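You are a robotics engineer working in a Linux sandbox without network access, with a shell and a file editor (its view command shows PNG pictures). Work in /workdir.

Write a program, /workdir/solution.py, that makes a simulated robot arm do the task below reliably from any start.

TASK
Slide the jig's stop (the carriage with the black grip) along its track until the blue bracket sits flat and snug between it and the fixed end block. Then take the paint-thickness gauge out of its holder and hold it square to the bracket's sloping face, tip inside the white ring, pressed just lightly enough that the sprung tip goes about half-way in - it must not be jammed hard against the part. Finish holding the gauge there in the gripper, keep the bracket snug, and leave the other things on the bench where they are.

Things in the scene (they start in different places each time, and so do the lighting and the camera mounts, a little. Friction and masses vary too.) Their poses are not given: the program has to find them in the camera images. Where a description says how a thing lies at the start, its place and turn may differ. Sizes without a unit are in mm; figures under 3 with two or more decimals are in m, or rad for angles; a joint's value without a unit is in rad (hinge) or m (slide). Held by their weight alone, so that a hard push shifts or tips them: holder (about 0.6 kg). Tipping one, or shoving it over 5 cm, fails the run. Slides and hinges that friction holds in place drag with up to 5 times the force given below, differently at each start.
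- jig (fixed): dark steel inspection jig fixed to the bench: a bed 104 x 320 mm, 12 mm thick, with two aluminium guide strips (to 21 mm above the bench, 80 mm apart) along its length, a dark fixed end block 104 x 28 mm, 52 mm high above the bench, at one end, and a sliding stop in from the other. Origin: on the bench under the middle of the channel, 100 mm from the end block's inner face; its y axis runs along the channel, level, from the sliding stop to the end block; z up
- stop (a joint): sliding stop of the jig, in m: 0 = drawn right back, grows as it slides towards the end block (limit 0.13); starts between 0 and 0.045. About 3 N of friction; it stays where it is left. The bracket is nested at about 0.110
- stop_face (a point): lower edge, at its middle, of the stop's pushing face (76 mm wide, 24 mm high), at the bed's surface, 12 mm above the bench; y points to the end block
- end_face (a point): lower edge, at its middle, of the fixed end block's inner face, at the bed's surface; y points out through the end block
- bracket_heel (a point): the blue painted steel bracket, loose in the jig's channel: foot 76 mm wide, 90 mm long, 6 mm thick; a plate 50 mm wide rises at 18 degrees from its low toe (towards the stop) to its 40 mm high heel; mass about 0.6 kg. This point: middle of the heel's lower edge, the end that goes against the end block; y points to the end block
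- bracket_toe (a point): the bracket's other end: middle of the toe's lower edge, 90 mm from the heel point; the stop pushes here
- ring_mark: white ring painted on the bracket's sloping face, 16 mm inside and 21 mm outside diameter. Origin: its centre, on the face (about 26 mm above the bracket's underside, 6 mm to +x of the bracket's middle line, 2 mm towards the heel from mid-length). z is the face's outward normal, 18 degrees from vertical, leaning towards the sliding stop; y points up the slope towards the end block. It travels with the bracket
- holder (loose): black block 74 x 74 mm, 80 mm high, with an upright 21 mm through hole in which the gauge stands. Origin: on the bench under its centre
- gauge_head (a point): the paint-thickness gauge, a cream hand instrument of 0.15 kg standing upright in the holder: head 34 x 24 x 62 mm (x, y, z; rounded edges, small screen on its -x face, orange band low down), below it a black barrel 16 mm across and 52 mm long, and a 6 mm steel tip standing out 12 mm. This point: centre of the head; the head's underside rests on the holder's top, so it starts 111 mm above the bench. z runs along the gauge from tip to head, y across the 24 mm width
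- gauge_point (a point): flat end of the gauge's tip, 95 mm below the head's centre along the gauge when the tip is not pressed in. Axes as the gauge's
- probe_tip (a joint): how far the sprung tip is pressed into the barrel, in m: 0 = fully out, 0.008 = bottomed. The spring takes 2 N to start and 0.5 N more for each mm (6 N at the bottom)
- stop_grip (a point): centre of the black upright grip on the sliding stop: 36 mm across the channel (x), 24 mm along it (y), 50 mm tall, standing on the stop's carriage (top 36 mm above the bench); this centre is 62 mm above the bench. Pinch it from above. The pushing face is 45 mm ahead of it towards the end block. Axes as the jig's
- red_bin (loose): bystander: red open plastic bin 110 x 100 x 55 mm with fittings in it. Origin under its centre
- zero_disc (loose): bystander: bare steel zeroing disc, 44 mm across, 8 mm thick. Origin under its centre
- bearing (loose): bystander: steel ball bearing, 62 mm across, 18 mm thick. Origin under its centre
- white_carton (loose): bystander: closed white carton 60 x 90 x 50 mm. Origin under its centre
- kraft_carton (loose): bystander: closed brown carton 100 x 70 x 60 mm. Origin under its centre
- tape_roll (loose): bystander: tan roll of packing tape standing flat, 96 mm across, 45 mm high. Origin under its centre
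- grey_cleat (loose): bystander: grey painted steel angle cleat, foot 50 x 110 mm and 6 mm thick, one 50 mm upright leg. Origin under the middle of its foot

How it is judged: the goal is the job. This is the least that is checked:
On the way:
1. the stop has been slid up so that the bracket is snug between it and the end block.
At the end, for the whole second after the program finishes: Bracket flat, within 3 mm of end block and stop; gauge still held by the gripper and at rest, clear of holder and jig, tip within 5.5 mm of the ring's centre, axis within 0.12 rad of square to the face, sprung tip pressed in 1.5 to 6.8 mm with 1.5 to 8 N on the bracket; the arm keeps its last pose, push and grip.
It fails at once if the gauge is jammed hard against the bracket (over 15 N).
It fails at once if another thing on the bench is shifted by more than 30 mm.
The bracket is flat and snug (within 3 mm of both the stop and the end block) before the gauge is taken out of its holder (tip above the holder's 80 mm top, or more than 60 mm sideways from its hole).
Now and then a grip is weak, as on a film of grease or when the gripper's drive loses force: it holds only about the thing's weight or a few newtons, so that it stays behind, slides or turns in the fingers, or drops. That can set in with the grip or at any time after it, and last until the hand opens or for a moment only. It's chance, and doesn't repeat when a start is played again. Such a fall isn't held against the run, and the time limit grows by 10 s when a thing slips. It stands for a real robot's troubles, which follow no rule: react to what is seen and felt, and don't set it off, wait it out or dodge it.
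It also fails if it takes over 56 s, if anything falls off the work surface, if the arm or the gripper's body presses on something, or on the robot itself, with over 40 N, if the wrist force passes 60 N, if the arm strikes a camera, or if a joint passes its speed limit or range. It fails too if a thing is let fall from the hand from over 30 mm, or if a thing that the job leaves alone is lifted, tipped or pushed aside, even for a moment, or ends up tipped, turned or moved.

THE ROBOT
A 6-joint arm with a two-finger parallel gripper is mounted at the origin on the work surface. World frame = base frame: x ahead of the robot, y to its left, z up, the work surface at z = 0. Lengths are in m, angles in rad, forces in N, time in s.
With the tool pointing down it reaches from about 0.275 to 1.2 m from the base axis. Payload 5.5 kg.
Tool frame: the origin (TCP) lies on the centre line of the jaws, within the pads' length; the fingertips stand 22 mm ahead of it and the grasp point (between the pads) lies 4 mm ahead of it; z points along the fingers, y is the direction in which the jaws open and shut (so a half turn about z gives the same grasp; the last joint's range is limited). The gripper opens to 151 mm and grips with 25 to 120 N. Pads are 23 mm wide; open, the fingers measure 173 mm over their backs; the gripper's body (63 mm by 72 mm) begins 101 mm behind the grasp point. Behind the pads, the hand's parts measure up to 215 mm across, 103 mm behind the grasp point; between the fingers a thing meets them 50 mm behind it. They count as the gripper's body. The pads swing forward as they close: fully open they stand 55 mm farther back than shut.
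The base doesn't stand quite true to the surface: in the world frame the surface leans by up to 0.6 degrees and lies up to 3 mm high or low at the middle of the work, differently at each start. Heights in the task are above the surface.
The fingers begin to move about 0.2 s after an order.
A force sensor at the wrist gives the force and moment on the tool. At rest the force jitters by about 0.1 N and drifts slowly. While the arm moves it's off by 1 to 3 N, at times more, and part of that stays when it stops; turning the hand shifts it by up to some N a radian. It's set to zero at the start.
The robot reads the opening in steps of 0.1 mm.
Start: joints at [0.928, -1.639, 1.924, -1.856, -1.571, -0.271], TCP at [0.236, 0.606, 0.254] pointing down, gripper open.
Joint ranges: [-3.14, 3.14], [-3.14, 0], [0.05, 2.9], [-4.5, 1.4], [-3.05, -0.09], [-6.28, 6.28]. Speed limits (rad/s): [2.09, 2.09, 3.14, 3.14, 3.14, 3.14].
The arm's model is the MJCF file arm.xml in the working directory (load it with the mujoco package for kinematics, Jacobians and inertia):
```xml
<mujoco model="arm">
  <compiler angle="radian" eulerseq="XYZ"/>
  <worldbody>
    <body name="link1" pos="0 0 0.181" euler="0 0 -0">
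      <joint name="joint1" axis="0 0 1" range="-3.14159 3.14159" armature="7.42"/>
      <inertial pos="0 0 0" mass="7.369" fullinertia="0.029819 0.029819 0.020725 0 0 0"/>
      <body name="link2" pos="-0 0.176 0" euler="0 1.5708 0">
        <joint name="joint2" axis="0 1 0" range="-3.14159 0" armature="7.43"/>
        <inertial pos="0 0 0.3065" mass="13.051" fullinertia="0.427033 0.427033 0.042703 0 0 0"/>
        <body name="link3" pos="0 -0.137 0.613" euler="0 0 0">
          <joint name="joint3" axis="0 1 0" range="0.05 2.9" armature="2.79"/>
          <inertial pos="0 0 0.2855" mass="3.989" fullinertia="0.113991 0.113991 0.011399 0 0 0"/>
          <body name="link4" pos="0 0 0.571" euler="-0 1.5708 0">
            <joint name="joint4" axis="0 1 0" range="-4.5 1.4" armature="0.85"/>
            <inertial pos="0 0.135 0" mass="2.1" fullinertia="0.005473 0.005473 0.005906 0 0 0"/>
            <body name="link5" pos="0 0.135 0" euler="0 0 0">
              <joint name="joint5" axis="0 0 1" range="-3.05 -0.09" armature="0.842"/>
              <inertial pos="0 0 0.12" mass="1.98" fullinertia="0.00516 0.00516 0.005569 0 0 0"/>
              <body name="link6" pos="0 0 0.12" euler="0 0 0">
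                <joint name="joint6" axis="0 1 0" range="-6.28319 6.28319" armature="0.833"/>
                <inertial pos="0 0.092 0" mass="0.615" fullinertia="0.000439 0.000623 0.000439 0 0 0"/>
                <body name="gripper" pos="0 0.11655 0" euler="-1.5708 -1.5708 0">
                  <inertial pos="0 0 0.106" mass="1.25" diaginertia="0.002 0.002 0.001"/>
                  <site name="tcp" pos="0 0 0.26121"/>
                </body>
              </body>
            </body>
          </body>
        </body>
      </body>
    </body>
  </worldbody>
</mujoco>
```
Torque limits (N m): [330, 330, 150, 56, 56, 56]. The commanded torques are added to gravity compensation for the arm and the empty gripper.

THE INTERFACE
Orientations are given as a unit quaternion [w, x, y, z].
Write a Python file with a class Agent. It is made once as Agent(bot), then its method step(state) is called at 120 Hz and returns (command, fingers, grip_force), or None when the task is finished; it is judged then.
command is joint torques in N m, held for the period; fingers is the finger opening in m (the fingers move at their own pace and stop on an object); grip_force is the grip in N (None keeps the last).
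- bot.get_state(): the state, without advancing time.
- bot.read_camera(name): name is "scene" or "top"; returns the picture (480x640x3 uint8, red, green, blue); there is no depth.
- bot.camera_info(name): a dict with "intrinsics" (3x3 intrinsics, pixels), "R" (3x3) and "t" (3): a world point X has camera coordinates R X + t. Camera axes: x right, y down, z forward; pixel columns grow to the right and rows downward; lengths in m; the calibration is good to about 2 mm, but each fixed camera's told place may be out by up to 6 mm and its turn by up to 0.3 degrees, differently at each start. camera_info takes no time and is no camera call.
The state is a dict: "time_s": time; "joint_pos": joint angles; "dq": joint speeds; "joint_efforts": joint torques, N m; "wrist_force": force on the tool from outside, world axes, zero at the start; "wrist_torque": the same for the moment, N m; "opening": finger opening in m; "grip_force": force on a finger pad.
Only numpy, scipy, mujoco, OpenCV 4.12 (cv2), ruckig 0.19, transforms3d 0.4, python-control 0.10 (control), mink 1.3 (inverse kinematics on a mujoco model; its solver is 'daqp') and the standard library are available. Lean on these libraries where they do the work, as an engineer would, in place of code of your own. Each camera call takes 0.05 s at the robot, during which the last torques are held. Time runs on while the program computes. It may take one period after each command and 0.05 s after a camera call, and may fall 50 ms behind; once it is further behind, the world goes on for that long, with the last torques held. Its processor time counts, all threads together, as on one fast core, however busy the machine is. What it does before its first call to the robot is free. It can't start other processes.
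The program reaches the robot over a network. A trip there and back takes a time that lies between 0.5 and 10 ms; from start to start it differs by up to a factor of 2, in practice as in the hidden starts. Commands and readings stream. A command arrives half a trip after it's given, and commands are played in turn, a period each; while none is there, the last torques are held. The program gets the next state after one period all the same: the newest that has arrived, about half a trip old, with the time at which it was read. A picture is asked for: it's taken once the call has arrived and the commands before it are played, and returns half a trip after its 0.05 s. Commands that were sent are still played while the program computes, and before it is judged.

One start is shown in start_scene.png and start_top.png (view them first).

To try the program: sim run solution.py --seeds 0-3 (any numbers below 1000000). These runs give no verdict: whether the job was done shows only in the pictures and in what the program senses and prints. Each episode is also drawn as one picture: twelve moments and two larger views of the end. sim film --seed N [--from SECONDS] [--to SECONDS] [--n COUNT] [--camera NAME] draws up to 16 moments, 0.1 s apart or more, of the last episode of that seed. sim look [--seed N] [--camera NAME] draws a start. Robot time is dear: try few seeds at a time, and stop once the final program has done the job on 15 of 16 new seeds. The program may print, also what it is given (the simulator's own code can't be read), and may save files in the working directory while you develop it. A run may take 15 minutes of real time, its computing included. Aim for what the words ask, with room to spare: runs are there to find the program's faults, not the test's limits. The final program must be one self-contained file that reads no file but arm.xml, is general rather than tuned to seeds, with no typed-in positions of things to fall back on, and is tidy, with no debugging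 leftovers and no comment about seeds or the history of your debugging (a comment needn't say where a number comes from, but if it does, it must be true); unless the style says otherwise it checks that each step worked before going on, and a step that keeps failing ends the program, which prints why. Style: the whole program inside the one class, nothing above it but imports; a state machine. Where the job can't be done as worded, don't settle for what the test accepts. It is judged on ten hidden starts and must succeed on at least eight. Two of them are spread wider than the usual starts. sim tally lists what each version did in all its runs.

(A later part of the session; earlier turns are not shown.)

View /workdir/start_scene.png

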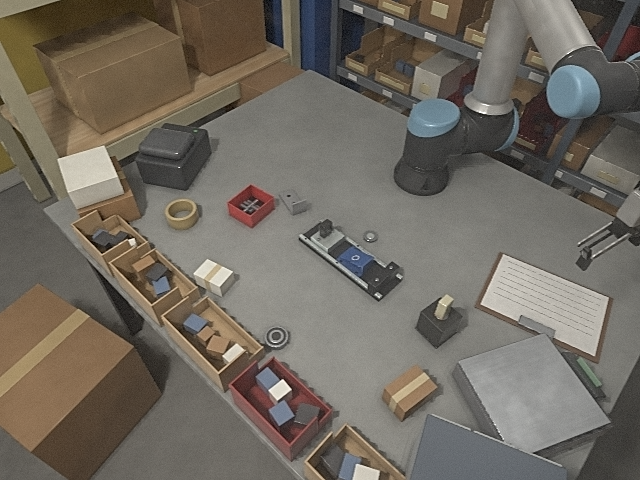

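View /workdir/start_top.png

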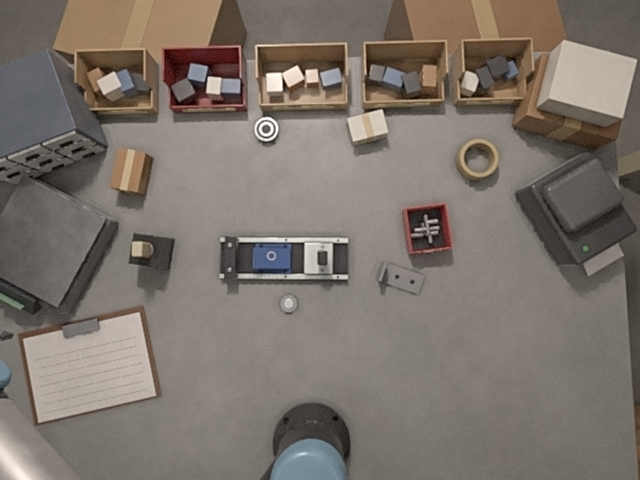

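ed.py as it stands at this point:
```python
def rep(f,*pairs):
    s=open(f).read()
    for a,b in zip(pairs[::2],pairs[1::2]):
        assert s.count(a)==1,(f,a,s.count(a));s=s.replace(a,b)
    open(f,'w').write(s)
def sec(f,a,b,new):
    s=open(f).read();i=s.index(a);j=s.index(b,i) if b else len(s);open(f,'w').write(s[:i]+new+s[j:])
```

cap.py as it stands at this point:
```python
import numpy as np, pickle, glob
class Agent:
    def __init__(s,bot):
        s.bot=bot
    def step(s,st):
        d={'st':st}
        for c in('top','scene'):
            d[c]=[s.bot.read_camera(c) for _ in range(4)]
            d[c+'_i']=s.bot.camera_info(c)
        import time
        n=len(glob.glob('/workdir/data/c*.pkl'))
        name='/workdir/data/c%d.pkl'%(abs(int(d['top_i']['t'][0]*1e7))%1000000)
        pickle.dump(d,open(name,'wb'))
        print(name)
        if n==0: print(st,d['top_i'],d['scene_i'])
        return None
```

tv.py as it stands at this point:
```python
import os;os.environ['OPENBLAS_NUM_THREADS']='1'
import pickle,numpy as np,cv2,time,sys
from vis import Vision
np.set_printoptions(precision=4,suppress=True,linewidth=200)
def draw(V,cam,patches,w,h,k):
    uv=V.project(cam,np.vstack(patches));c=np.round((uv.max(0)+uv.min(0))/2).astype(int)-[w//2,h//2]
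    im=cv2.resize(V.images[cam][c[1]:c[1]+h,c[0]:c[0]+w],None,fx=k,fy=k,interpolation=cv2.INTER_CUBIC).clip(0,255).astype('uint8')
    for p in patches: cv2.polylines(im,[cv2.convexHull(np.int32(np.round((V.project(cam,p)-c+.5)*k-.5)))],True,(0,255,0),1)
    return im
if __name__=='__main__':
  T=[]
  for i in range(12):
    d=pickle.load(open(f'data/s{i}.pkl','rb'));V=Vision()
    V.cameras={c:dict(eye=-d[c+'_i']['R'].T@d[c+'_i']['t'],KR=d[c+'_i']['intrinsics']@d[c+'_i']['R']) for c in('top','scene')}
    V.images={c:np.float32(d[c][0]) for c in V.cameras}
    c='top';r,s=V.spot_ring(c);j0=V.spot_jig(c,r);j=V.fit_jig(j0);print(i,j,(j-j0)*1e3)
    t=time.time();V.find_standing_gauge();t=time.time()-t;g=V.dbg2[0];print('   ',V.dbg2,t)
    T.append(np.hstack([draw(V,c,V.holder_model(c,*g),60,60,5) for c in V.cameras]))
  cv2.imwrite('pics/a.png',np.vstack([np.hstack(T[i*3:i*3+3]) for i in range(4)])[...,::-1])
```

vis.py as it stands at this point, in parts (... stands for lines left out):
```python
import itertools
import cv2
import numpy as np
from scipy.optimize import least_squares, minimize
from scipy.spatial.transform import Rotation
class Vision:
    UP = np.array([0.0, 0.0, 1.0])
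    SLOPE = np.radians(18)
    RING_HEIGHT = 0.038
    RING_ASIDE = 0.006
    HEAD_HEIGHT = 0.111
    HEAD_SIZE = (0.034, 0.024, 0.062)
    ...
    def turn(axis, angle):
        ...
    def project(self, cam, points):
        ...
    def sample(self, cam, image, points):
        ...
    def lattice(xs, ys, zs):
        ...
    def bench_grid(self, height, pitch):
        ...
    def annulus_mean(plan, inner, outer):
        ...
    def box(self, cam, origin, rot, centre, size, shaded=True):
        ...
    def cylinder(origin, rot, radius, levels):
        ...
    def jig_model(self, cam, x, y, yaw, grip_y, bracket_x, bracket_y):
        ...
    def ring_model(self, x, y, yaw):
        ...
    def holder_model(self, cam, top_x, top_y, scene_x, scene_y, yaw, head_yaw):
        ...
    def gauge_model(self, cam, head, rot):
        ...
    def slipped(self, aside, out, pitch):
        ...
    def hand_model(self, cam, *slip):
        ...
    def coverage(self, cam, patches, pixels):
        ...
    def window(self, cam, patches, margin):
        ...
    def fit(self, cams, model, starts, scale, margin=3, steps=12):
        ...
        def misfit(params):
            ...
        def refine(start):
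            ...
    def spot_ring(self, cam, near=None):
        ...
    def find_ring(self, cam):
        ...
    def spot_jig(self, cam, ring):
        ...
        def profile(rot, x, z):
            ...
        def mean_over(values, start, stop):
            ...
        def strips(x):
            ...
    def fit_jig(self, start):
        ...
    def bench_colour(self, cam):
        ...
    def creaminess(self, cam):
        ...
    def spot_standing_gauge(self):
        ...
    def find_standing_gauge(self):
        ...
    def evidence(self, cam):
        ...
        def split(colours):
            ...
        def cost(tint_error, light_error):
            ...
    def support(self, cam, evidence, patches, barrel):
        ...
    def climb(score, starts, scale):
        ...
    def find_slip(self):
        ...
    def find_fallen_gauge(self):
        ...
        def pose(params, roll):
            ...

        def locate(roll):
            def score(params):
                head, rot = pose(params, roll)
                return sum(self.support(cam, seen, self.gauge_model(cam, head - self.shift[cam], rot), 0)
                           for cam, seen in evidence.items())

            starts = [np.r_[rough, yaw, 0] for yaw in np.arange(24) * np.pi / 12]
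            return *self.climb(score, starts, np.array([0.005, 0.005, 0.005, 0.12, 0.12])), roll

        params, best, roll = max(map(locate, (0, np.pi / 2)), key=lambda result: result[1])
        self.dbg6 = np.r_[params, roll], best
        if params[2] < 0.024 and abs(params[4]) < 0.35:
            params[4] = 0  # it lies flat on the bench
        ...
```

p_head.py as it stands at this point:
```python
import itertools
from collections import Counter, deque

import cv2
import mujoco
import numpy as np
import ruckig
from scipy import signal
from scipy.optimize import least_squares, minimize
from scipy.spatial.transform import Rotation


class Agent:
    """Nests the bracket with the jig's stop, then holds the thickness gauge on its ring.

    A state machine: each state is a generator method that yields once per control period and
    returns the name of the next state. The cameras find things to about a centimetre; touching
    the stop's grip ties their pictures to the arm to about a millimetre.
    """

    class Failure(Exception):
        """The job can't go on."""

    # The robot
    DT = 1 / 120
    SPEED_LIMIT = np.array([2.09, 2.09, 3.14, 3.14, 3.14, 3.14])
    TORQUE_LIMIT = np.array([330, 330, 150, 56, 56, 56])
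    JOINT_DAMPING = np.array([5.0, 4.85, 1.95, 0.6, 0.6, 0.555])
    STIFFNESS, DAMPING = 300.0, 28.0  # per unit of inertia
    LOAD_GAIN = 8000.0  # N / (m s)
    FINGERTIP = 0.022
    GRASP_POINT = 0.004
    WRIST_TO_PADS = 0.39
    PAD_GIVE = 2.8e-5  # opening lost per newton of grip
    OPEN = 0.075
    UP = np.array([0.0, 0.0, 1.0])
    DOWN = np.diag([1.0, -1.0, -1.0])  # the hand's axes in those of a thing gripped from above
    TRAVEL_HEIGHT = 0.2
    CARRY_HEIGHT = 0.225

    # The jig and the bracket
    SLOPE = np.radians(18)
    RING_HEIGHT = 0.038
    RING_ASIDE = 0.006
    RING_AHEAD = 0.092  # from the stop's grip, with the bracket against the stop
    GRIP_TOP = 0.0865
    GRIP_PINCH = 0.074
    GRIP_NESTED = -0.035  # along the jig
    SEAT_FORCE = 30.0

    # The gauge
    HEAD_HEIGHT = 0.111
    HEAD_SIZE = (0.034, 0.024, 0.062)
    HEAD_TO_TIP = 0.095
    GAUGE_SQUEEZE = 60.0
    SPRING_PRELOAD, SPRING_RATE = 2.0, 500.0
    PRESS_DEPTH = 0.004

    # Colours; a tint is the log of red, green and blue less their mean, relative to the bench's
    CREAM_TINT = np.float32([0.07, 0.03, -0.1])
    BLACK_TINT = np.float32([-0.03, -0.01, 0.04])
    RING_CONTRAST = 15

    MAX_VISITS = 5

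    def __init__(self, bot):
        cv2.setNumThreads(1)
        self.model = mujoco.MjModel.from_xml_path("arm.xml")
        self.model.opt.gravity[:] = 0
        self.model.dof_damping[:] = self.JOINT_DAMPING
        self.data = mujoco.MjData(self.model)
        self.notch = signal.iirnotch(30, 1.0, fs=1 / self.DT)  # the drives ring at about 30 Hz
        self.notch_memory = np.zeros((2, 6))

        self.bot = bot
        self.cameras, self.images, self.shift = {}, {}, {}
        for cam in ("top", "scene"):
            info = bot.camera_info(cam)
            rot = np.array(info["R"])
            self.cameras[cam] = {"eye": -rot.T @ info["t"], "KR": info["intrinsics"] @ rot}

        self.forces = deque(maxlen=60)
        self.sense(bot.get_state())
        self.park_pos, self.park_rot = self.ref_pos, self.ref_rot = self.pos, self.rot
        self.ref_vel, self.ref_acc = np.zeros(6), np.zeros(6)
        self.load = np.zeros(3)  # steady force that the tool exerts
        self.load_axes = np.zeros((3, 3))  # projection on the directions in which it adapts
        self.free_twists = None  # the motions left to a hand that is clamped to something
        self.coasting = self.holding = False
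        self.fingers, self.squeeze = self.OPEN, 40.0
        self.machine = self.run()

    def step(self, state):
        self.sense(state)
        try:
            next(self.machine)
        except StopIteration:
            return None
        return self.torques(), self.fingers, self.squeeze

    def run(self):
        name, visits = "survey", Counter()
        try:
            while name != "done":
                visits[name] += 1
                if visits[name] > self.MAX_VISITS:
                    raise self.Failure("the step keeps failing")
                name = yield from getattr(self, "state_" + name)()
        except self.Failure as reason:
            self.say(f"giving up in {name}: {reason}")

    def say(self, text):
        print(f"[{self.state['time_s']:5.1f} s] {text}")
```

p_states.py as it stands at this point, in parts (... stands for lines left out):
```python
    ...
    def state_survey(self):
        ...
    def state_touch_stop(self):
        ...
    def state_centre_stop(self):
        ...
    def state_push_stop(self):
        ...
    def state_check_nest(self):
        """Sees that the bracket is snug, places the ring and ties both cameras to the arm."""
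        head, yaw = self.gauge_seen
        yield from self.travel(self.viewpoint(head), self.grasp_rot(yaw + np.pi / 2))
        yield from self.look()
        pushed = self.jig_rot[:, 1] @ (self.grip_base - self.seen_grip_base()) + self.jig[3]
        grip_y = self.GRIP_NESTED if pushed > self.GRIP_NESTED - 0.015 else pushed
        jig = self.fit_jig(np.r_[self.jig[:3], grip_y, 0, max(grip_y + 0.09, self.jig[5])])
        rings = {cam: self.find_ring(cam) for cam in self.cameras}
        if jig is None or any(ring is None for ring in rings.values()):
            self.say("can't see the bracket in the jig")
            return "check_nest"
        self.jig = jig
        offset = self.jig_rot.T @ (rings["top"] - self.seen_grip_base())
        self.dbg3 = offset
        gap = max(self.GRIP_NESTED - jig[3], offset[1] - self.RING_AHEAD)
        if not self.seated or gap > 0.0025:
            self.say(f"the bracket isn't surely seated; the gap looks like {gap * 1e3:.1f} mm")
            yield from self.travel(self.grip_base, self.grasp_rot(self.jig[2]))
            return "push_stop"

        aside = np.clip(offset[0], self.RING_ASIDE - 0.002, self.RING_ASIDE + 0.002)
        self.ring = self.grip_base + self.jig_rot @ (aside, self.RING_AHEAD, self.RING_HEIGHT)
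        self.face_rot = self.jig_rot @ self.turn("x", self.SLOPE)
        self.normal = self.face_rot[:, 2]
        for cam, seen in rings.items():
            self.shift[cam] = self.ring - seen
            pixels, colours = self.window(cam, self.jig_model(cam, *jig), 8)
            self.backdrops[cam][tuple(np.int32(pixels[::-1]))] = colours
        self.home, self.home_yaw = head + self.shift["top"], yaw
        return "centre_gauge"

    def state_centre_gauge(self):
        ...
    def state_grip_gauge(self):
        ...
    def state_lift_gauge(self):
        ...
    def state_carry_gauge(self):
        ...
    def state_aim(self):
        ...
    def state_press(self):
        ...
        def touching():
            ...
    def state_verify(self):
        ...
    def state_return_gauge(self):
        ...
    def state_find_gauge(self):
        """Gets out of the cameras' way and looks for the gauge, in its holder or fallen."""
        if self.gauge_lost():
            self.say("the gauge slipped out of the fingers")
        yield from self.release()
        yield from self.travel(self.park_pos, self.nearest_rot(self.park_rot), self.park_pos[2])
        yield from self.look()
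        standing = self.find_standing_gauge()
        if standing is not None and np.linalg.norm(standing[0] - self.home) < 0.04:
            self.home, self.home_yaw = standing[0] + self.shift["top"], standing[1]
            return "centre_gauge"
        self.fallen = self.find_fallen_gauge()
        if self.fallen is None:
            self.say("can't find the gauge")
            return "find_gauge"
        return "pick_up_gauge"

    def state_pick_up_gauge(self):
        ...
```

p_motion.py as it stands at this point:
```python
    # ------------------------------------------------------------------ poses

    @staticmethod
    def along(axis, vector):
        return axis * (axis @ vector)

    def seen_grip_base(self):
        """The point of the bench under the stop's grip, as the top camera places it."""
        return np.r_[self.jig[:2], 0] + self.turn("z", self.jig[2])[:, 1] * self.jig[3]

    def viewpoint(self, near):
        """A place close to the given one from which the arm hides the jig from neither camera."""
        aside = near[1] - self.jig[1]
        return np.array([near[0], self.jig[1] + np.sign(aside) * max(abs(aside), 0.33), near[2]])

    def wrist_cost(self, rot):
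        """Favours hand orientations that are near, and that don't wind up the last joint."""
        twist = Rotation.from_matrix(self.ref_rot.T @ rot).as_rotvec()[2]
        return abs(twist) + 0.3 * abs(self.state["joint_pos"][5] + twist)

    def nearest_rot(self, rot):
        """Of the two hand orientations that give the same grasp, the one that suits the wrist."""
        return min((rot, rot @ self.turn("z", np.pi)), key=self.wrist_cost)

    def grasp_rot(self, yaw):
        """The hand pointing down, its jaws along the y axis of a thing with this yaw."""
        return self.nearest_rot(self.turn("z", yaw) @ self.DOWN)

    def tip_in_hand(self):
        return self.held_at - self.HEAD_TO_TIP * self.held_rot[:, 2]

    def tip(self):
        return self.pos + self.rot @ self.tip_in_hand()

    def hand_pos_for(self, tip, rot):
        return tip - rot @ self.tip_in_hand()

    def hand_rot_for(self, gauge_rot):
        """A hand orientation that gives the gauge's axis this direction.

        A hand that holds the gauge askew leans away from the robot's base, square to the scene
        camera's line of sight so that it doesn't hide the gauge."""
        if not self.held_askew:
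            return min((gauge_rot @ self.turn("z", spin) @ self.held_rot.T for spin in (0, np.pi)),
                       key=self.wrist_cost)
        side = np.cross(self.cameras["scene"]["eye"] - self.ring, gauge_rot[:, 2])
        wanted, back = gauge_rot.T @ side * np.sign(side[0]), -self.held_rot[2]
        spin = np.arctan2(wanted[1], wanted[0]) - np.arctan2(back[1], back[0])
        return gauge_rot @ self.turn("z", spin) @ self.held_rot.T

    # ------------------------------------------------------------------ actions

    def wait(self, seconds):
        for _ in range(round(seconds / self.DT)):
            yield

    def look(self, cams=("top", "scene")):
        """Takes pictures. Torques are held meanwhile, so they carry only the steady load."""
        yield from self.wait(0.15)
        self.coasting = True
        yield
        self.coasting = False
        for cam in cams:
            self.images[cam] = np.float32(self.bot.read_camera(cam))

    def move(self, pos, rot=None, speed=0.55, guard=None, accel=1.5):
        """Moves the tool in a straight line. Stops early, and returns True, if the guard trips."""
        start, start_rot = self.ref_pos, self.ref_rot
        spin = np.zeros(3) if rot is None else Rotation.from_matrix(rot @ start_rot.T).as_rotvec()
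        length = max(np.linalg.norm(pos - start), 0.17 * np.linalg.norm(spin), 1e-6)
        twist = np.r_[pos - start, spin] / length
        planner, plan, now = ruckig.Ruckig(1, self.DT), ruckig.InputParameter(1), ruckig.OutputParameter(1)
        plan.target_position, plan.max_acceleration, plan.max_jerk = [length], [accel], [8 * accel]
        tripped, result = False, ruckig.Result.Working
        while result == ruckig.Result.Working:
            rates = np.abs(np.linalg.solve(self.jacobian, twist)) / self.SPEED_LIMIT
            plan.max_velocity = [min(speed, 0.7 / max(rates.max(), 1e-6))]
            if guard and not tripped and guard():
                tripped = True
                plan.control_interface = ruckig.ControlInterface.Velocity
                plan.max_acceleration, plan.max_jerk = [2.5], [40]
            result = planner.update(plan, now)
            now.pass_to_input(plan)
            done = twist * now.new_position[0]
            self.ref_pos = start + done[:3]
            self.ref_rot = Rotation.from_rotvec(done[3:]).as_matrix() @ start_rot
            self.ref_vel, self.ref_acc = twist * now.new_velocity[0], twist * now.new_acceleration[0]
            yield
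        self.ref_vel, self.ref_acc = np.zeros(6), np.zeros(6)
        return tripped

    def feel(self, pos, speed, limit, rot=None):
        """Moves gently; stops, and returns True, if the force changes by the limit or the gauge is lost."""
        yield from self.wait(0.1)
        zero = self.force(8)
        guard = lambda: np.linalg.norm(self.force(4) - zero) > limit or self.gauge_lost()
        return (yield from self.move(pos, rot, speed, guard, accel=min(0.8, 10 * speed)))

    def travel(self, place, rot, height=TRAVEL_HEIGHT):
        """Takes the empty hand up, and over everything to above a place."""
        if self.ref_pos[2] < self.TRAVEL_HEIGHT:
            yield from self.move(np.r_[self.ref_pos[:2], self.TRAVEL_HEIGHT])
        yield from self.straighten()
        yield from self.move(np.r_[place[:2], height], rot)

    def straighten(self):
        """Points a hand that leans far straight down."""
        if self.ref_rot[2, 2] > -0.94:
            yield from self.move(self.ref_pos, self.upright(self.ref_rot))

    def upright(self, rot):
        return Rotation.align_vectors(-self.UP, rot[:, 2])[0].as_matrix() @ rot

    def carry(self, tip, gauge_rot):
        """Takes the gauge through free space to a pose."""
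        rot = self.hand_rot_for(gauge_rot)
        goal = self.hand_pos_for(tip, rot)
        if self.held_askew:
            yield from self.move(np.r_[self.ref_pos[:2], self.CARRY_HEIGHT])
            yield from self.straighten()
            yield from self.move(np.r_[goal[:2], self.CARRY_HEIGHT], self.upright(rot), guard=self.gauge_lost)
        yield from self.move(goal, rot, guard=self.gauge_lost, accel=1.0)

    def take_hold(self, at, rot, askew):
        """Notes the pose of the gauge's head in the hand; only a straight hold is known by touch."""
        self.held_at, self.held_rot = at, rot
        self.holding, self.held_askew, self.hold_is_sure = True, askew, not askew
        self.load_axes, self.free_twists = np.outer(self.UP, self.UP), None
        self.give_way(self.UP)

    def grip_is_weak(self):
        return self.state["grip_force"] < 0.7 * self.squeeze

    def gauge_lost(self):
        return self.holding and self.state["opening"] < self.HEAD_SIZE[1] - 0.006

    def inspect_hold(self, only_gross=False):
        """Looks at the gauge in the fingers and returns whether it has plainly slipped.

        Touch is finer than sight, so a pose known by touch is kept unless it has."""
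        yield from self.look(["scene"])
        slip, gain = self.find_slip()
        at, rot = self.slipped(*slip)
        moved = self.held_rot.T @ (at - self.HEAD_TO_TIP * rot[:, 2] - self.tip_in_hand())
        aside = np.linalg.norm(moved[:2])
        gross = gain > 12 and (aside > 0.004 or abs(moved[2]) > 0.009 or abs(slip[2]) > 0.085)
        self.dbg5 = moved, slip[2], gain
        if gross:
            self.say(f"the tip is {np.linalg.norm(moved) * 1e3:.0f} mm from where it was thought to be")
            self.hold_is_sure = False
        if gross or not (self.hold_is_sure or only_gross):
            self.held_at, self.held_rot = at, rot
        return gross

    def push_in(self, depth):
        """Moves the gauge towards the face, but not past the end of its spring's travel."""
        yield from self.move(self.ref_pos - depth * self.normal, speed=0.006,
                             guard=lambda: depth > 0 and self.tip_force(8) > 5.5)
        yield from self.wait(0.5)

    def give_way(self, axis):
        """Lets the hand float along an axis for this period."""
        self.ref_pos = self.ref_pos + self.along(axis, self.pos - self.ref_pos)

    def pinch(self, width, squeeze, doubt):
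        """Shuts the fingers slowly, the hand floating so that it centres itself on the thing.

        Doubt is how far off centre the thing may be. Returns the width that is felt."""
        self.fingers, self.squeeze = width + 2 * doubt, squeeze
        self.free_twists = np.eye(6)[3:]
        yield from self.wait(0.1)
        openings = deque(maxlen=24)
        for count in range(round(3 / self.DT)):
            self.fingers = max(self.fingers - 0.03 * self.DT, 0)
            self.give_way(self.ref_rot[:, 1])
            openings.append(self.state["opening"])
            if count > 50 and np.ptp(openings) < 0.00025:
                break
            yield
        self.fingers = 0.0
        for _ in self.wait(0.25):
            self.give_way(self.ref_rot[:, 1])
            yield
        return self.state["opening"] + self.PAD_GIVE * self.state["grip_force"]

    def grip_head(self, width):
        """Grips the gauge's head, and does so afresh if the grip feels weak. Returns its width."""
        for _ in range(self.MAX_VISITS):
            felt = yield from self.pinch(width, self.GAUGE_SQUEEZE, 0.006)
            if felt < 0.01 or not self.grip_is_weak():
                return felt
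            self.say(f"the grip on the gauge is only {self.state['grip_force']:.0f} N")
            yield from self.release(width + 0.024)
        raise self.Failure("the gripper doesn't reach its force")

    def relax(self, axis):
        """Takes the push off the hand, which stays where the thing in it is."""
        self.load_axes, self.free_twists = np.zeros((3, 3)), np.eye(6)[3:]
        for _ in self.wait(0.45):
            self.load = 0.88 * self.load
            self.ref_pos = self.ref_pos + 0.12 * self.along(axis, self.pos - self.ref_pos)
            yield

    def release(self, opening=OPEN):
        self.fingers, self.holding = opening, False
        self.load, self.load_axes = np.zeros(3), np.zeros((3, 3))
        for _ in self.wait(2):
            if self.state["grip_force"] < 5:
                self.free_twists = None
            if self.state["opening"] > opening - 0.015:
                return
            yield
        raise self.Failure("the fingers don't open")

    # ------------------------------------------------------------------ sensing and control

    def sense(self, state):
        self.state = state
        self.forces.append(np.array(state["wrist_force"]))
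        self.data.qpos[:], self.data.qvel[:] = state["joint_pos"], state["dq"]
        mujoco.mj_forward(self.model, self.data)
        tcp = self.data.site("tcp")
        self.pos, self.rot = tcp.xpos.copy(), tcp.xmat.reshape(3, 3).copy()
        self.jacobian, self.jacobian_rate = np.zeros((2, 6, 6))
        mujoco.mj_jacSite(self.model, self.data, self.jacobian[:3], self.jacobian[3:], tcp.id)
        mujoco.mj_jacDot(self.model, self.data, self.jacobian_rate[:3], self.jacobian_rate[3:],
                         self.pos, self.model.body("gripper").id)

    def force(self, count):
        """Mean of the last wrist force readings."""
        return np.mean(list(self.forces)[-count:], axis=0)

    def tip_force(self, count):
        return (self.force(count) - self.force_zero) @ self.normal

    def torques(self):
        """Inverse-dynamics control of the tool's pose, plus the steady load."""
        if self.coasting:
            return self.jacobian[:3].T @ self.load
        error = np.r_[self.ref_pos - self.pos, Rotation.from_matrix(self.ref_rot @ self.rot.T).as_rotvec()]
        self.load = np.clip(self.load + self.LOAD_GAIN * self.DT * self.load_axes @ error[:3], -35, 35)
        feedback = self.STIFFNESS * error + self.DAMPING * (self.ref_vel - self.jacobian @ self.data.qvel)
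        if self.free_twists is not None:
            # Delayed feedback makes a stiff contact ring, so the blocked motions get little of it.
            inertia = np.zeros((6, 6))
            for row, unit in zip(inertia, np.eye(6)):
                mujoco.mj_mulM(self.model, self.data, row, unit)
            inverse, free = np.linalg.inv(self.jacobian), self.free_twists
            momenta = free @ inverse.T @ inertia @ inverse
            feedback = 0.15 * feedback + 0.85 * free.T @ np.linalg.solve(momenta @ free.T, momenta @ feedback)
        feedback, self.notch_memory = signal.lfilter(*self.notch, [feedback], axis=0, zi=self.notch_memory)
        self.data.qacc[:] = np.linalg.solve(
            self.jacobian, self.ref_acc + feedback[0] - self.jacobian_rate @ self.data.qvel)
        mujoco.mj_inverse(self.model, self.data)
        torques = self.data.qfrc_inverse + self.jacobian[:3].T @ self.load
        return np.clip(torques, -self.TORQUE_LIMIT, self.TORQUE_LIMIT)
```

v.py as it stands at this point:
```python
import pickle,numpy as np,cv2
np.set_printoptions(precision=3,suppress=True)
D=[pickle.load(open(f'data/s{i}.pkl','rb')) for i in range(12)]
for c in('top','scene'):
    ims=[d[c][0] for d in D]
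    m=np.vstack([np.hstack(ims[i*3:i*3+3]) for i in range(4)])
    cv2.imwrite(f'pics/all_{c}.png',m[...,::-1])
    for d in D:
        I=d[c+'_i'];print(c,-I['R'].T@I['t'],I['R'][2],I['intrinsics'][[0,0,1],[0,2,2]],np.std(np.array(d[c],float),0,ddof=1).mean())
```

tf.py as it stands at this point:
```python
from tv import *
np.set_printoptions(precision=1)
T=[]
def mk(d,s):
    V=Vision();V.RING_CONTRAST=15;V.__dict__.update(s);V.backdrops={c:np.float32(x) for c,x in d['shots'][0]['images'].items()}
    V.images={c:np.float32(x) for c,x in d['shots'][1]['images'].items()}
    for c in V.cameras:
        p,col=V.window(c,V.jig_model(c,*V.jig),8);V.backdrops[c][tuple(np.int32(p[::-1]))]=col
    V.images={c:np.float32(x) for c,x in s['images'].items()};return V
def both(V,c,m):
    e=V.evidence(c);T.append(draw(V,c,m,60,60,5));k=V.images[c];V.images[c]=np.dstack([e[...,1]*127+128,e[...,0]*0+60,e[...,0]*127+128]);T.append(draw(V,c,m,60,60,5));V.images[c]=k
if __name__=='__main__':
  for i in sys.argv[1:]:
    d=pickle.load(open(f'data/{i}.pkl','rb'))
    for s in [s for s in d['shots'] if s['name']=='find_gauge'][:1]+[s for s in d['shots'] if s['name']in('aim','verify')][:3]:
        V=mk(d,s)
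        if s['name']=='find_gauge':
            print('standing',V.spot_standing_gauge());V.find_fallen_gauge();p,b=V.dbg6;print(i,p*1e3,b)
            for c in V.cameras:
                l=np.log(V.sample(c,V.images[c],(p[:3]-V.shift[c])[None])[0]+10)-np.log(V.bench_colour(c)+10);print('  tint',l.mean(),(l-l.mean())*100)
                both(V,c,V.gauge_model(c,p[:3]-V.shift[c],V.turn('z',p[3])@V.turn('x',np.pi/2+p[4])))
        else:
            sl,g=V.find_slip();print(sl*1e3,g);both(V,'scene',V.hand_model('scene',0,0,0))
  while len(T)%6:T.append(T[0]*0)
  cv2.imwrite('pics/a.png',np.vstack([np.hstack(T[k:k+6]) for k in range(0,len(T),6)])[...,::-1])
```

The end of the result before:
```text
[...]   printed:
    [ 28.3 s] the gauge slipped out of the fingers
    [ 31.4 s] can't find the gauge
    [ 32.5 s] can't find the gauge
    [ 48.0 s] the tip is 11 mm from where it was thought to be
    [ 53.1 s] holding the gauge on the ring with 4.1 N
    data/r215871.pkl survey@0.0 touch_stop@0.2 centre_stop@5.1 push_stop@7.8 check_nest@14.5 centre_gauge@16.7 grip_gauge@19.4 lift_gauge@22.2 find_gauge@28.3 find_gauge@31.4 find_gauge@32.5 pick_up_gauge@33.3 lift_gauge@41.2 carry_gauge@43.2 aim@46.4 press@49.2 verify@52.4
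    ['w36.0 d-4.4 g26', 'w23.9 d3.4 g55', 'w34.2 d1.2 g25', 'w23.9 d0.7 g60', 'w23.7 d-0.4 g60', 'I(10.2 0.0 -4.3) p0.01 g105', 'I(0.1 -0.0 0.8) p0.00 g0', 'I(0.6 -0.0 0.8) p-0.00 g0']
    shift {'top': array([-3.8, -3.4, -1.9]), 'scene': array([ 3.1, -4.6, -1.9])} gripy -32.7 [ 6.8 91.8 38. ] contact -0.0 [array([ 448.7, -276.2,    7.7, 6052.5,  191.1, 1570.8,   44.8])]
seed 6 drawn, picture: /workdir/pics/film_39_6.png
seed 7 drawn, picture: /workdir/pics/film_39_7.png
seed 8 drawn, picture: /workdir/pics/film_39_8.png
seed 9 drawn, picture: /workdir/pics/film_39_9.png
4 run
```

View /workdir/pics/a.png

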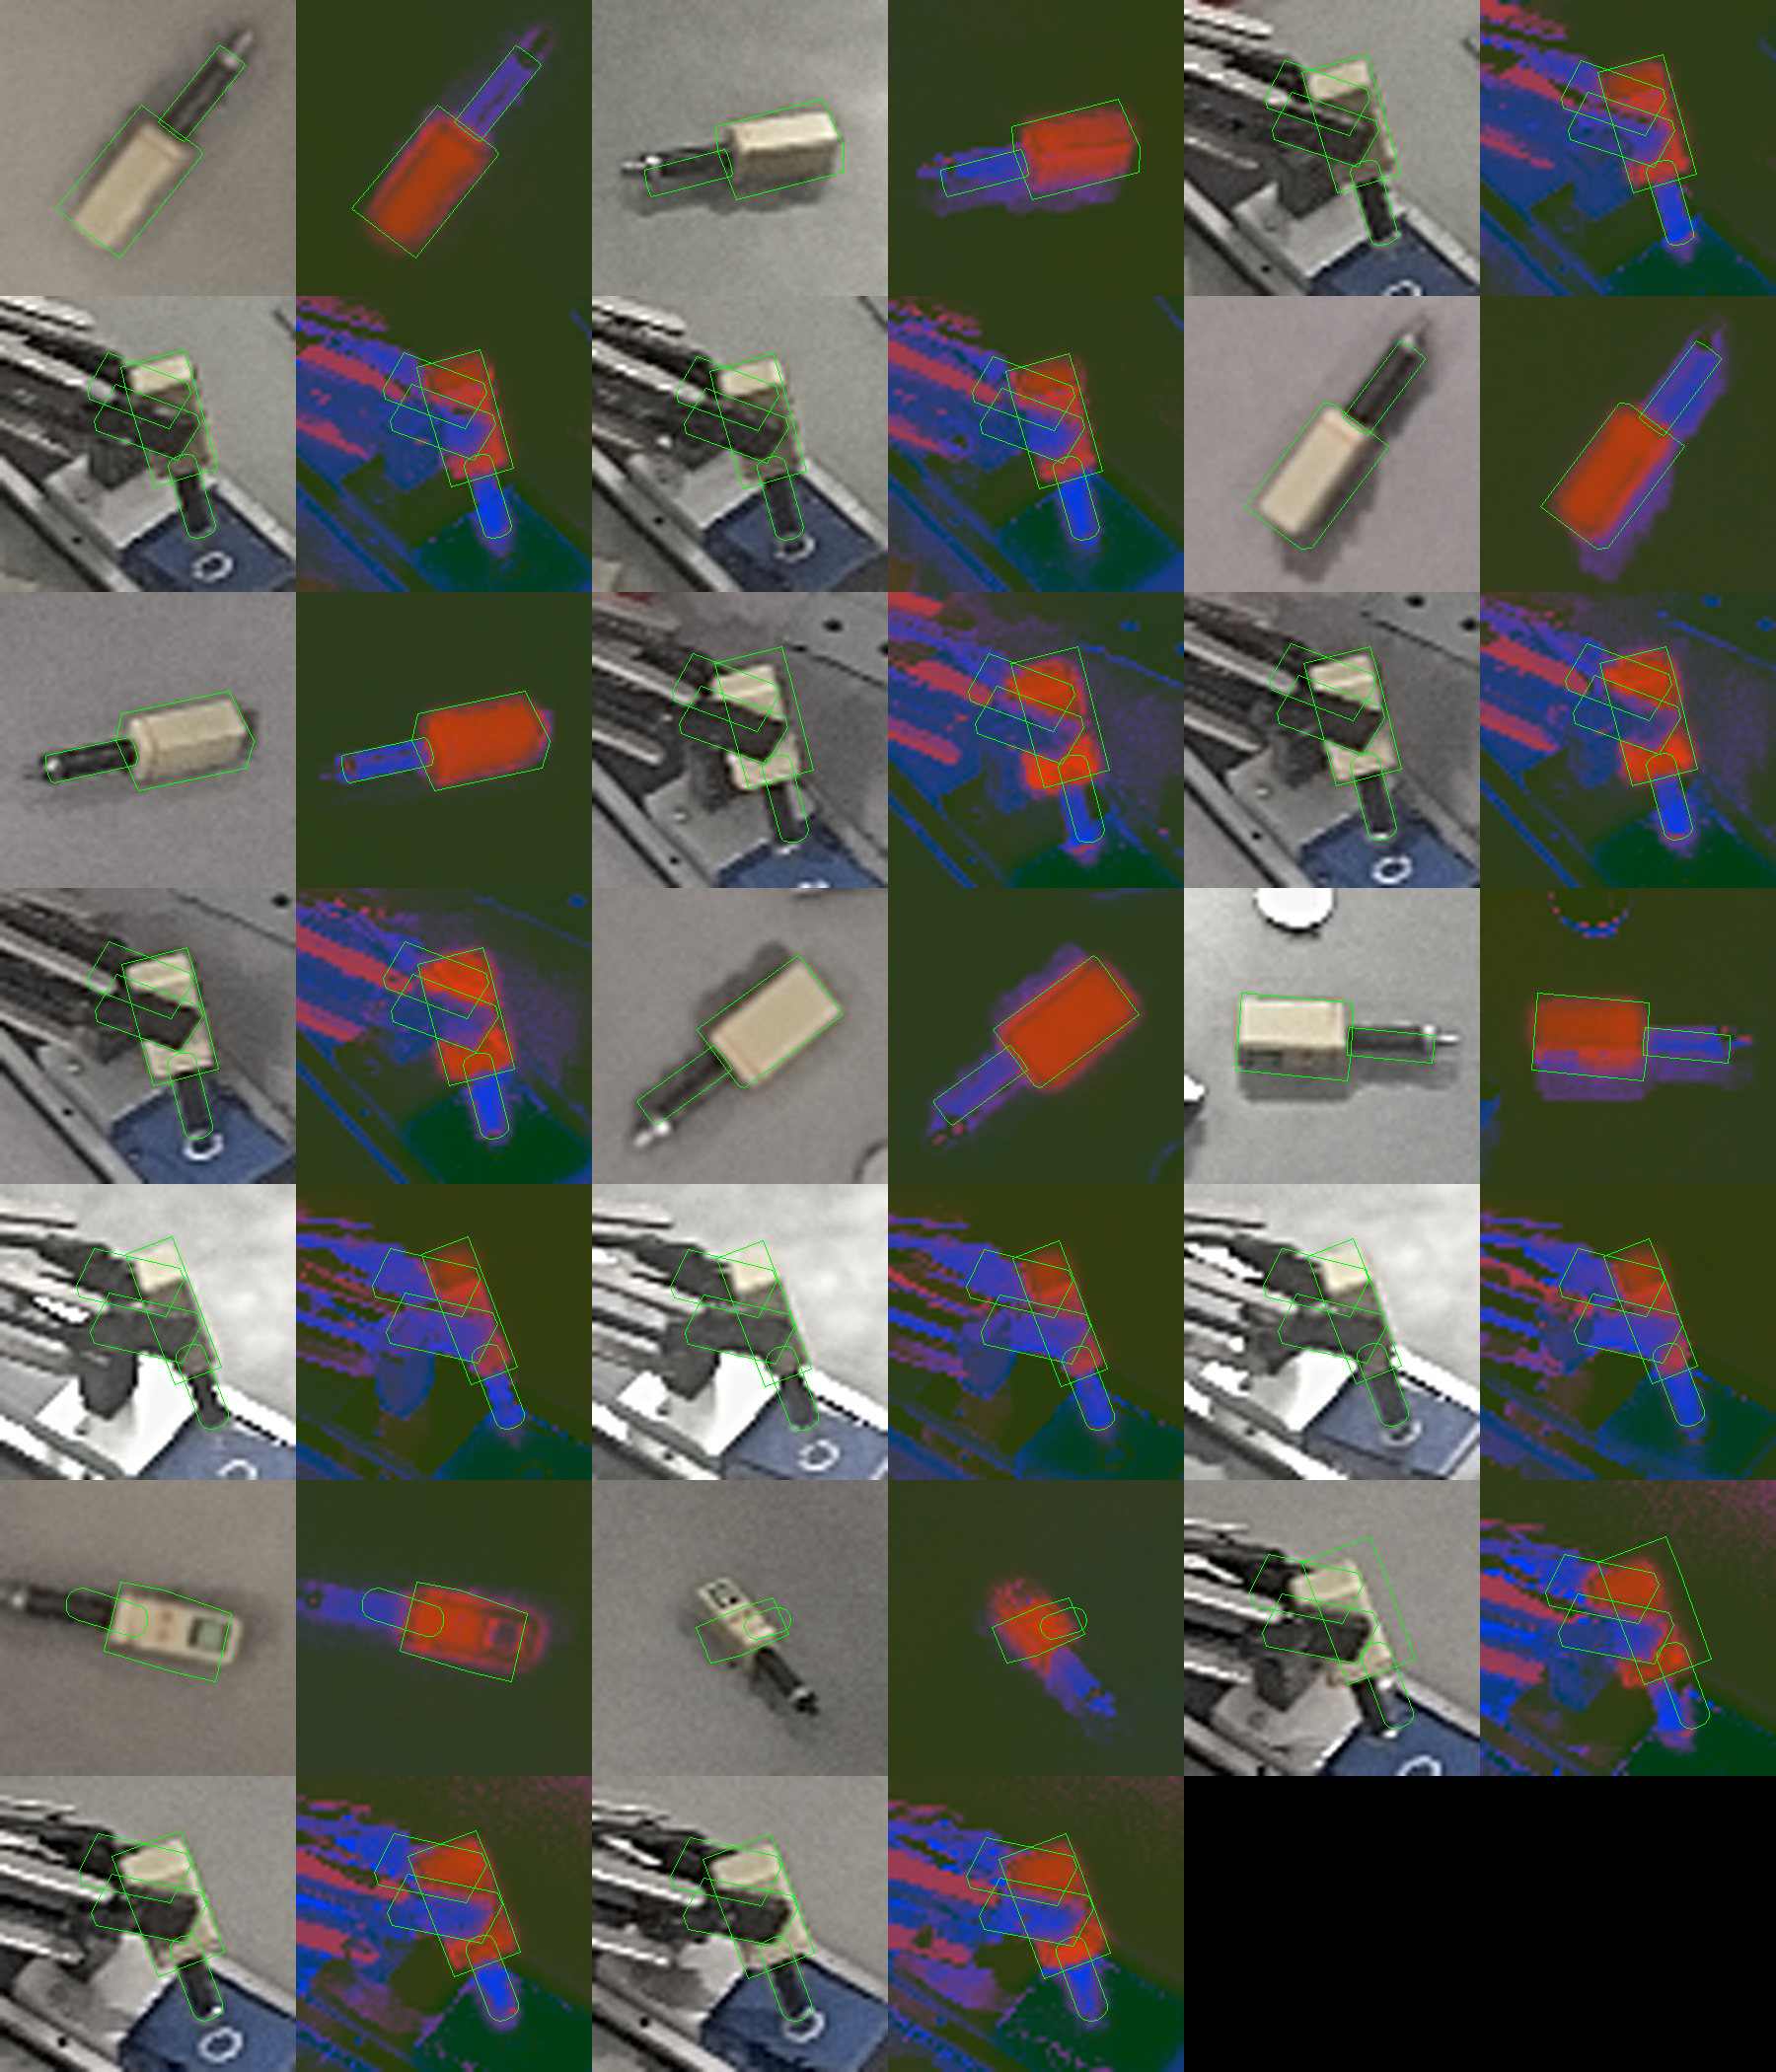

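```bash
cd /workdir; python - <<'E'
from ed import *
rep('vis.py','''                           for cam, seen in evidence.items())
''','''                           for cam, seen in evidence.items()) - 400 * params[4] ** 2
''','''            starts = [np.r_[rough, yaw, 0] for yaw in np.arange(24) * np.pi / 12]
''','''            starts = [np.r_[rough + self.turn("z", yaw)[:, 1] * along, yaw, 0]
                      for yaw in np.arange(24) * np.pi / 12 for along in (-0.008, 0.004)]
''')
rep('p_head.py','''        name, visits = "survey", Counter()
''','''        name = "survey"
''','''                visits[name] += 1
                if visits[name]''','''                self.visits[name] += 1
                if self.visits[name]''','        self.machine =','        self.visits = Counter()\n        self.machine =')
rep('p_states.py','''        yield from self.travel(self.viewpoint(head), self.grasp_rot(yaw + np.pi / 2))
''','''        if self.visits["check_nest"] == 1:
            yield from self.travel(self.viewpoint(head), self.grasp_rot(yaw + np.pi / 2))
        else:
            yield from self.park()
''','        yield from self.travel(self.park_pos, self.nearest_rot(self.park_rot), self.park_pos[2])\n','        yield from self.park()\n',
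'''        if not self.seated or gap > 0.0025:
''','''        # The picture is good to about 2 mm, so a seat that was felt twice outweighs a small gap.
        if not self.seated or gap > (0.0025 if self.visits["push_stop"] == 1 else 0.004):
''')
rep('p_motion.py','''        yield from self.straighten()
        yield from self.move(np.r_[place[:2], height], rot)
''','''        yield from self.straighten()
        path = np.linspace(self.ref_pos[:2], place[:2], 11)
        radii = np.linalg.norm(path, axis=1)
        if radii.min() < min(0.33, radii[0] - 0.02, radii[-1] - 0.02):
            yield from self.move(np.r_[path[radii.argmin()] * 0.42 / radii.min(), height])  # round the base
        yield from self.move(np.r_[place[:2], height], rot)

    def park(self):
        """Goes back to the starting pose, out of the cameras' way."""
        yield from self.travel(self.park_pos, self.nearest_rot(self.park_rot), self.park_pos[2])
''','gain > 12','gain > 14')
E
python tf.py drop6 drop7 run6 run7 run8 run9 | grep -E '^(run|drop)'
sed -i 's/range(4)/range(1)/' cap.py; sim run cap.py --seeds 100-129 | awk '/^seed [0-9]+:/{s=$2+0} /pkl/{print "mv "$1" data/s"s".pkl"}' | bash
cat > tv3.py <<'E'
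from tv import *
np.set_printoptions(precision=3)
T=[]
for i in range(100,130):
    d=pickle.load(open(f'data/s{i}.pkl','rb'));V=Vision();V.RING_CONTRAST=15
    V.cameras={c:dict(eye=-d[c+'_i']['R'].T@d[c+'_i']['t'],KR=d[c+'_i']['intrinsics']@d[c+'_i']['R']) for c in('top','scene')}
    V.images={c:np.float32(d[c][0]) for c in V.cameras};c='top'
    r,s=V.spot_ring(c);V.jig=j=V.fit_jig(V.spot_jig(c,r));a,b=[V.find_ring(k) for k in V.cameras]
    ok=V.find_standing_gauge();sc,k=V.dbg;m=sc.max();sc[max(k[0]-15,0):k[0]+15,max(k[1]-15,0):k[1]+15]=0;g=V.dbg2[0]
    print(i,round(s),j,'ring',np.round(((V.turn('z',j[2]).T@(a-[*j[:2],0]))[:2]-j[4:])*1e3,1),None if b is None else np.round((a-b)[:2]*1e3),'G %.2f %.2f q%.2f'%(m,sc.max(),V.dbg2[1]),g[[0,1,4,5]],ok is not None)
    T.append(np.hstack([draw(V,c,V.jig_model(c,*j),150,90,2),draw(V,c,V.holder_model(c,*g),60,60,3)]))
T+=[T[0]*0]*2
cv2.imwrite('pics/a.png',np.vstack([np.hstack(T[k:k+4]) for k in range(0,32,4)])[...,::-1])
E
python tv3.py
```

View /workdir/pics/a.png

```text
drop6 [ 456.5  208.3   18.3 1812.5  -49.  1570.8] 17.65237429585104
drop7 [ 388.6  209.1   12.4 5519.1    0.1    0. ] 189.6112793695301
run6 [ 352.9  257.8   19.2 4087.1  -47.9 1570.8] 70.16745385672306
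run7 [ 352.4  254.7   14.2 4109.8  -29.4 1570.8] 172.28434679619843
run8 [494.  141.   11.9 659.8   1.7   0. ] 164.85671227070742
run9 [ 449.6 -275.2   10.4 6081.3   -2.  1570.8] 49.28991116377151
100 39 [ 0.624  0.035 -0.273 -0.113  0.002  0.016] ring [5.9 0.6] [-2. -8.] G 0.22 0.05 q0.83 [ 0.494  0.227 -0.231  0.034] True
101 72 [ 0.535  0.045  0.057 -0.103 -0.001  0.022] ring [6. 1.] [-3. -0.] G 0.25 0.09 q0.77 [ 0.514  0.365  0.084 -0.022] True
Traceback (most recent call last):
  File "/workdir/tv3.py", line 8, in <module>
    r,s=V.spot_ring(c);V.jig=j=V.fit_jig(V.spot_jig(c,r));a,b=[V.find_ring(k) for k in V.cameras]
                                                               ~~~~~~~~~~~^^^
  File "/workdir/vis.py", line 180, in find_ring
    rough, contrast = self.spot_ring(cam, self.jig[:2])
                                          ~~~~~~~~^^^^
TypeError: 'NoneType' object is not subscriptable
```

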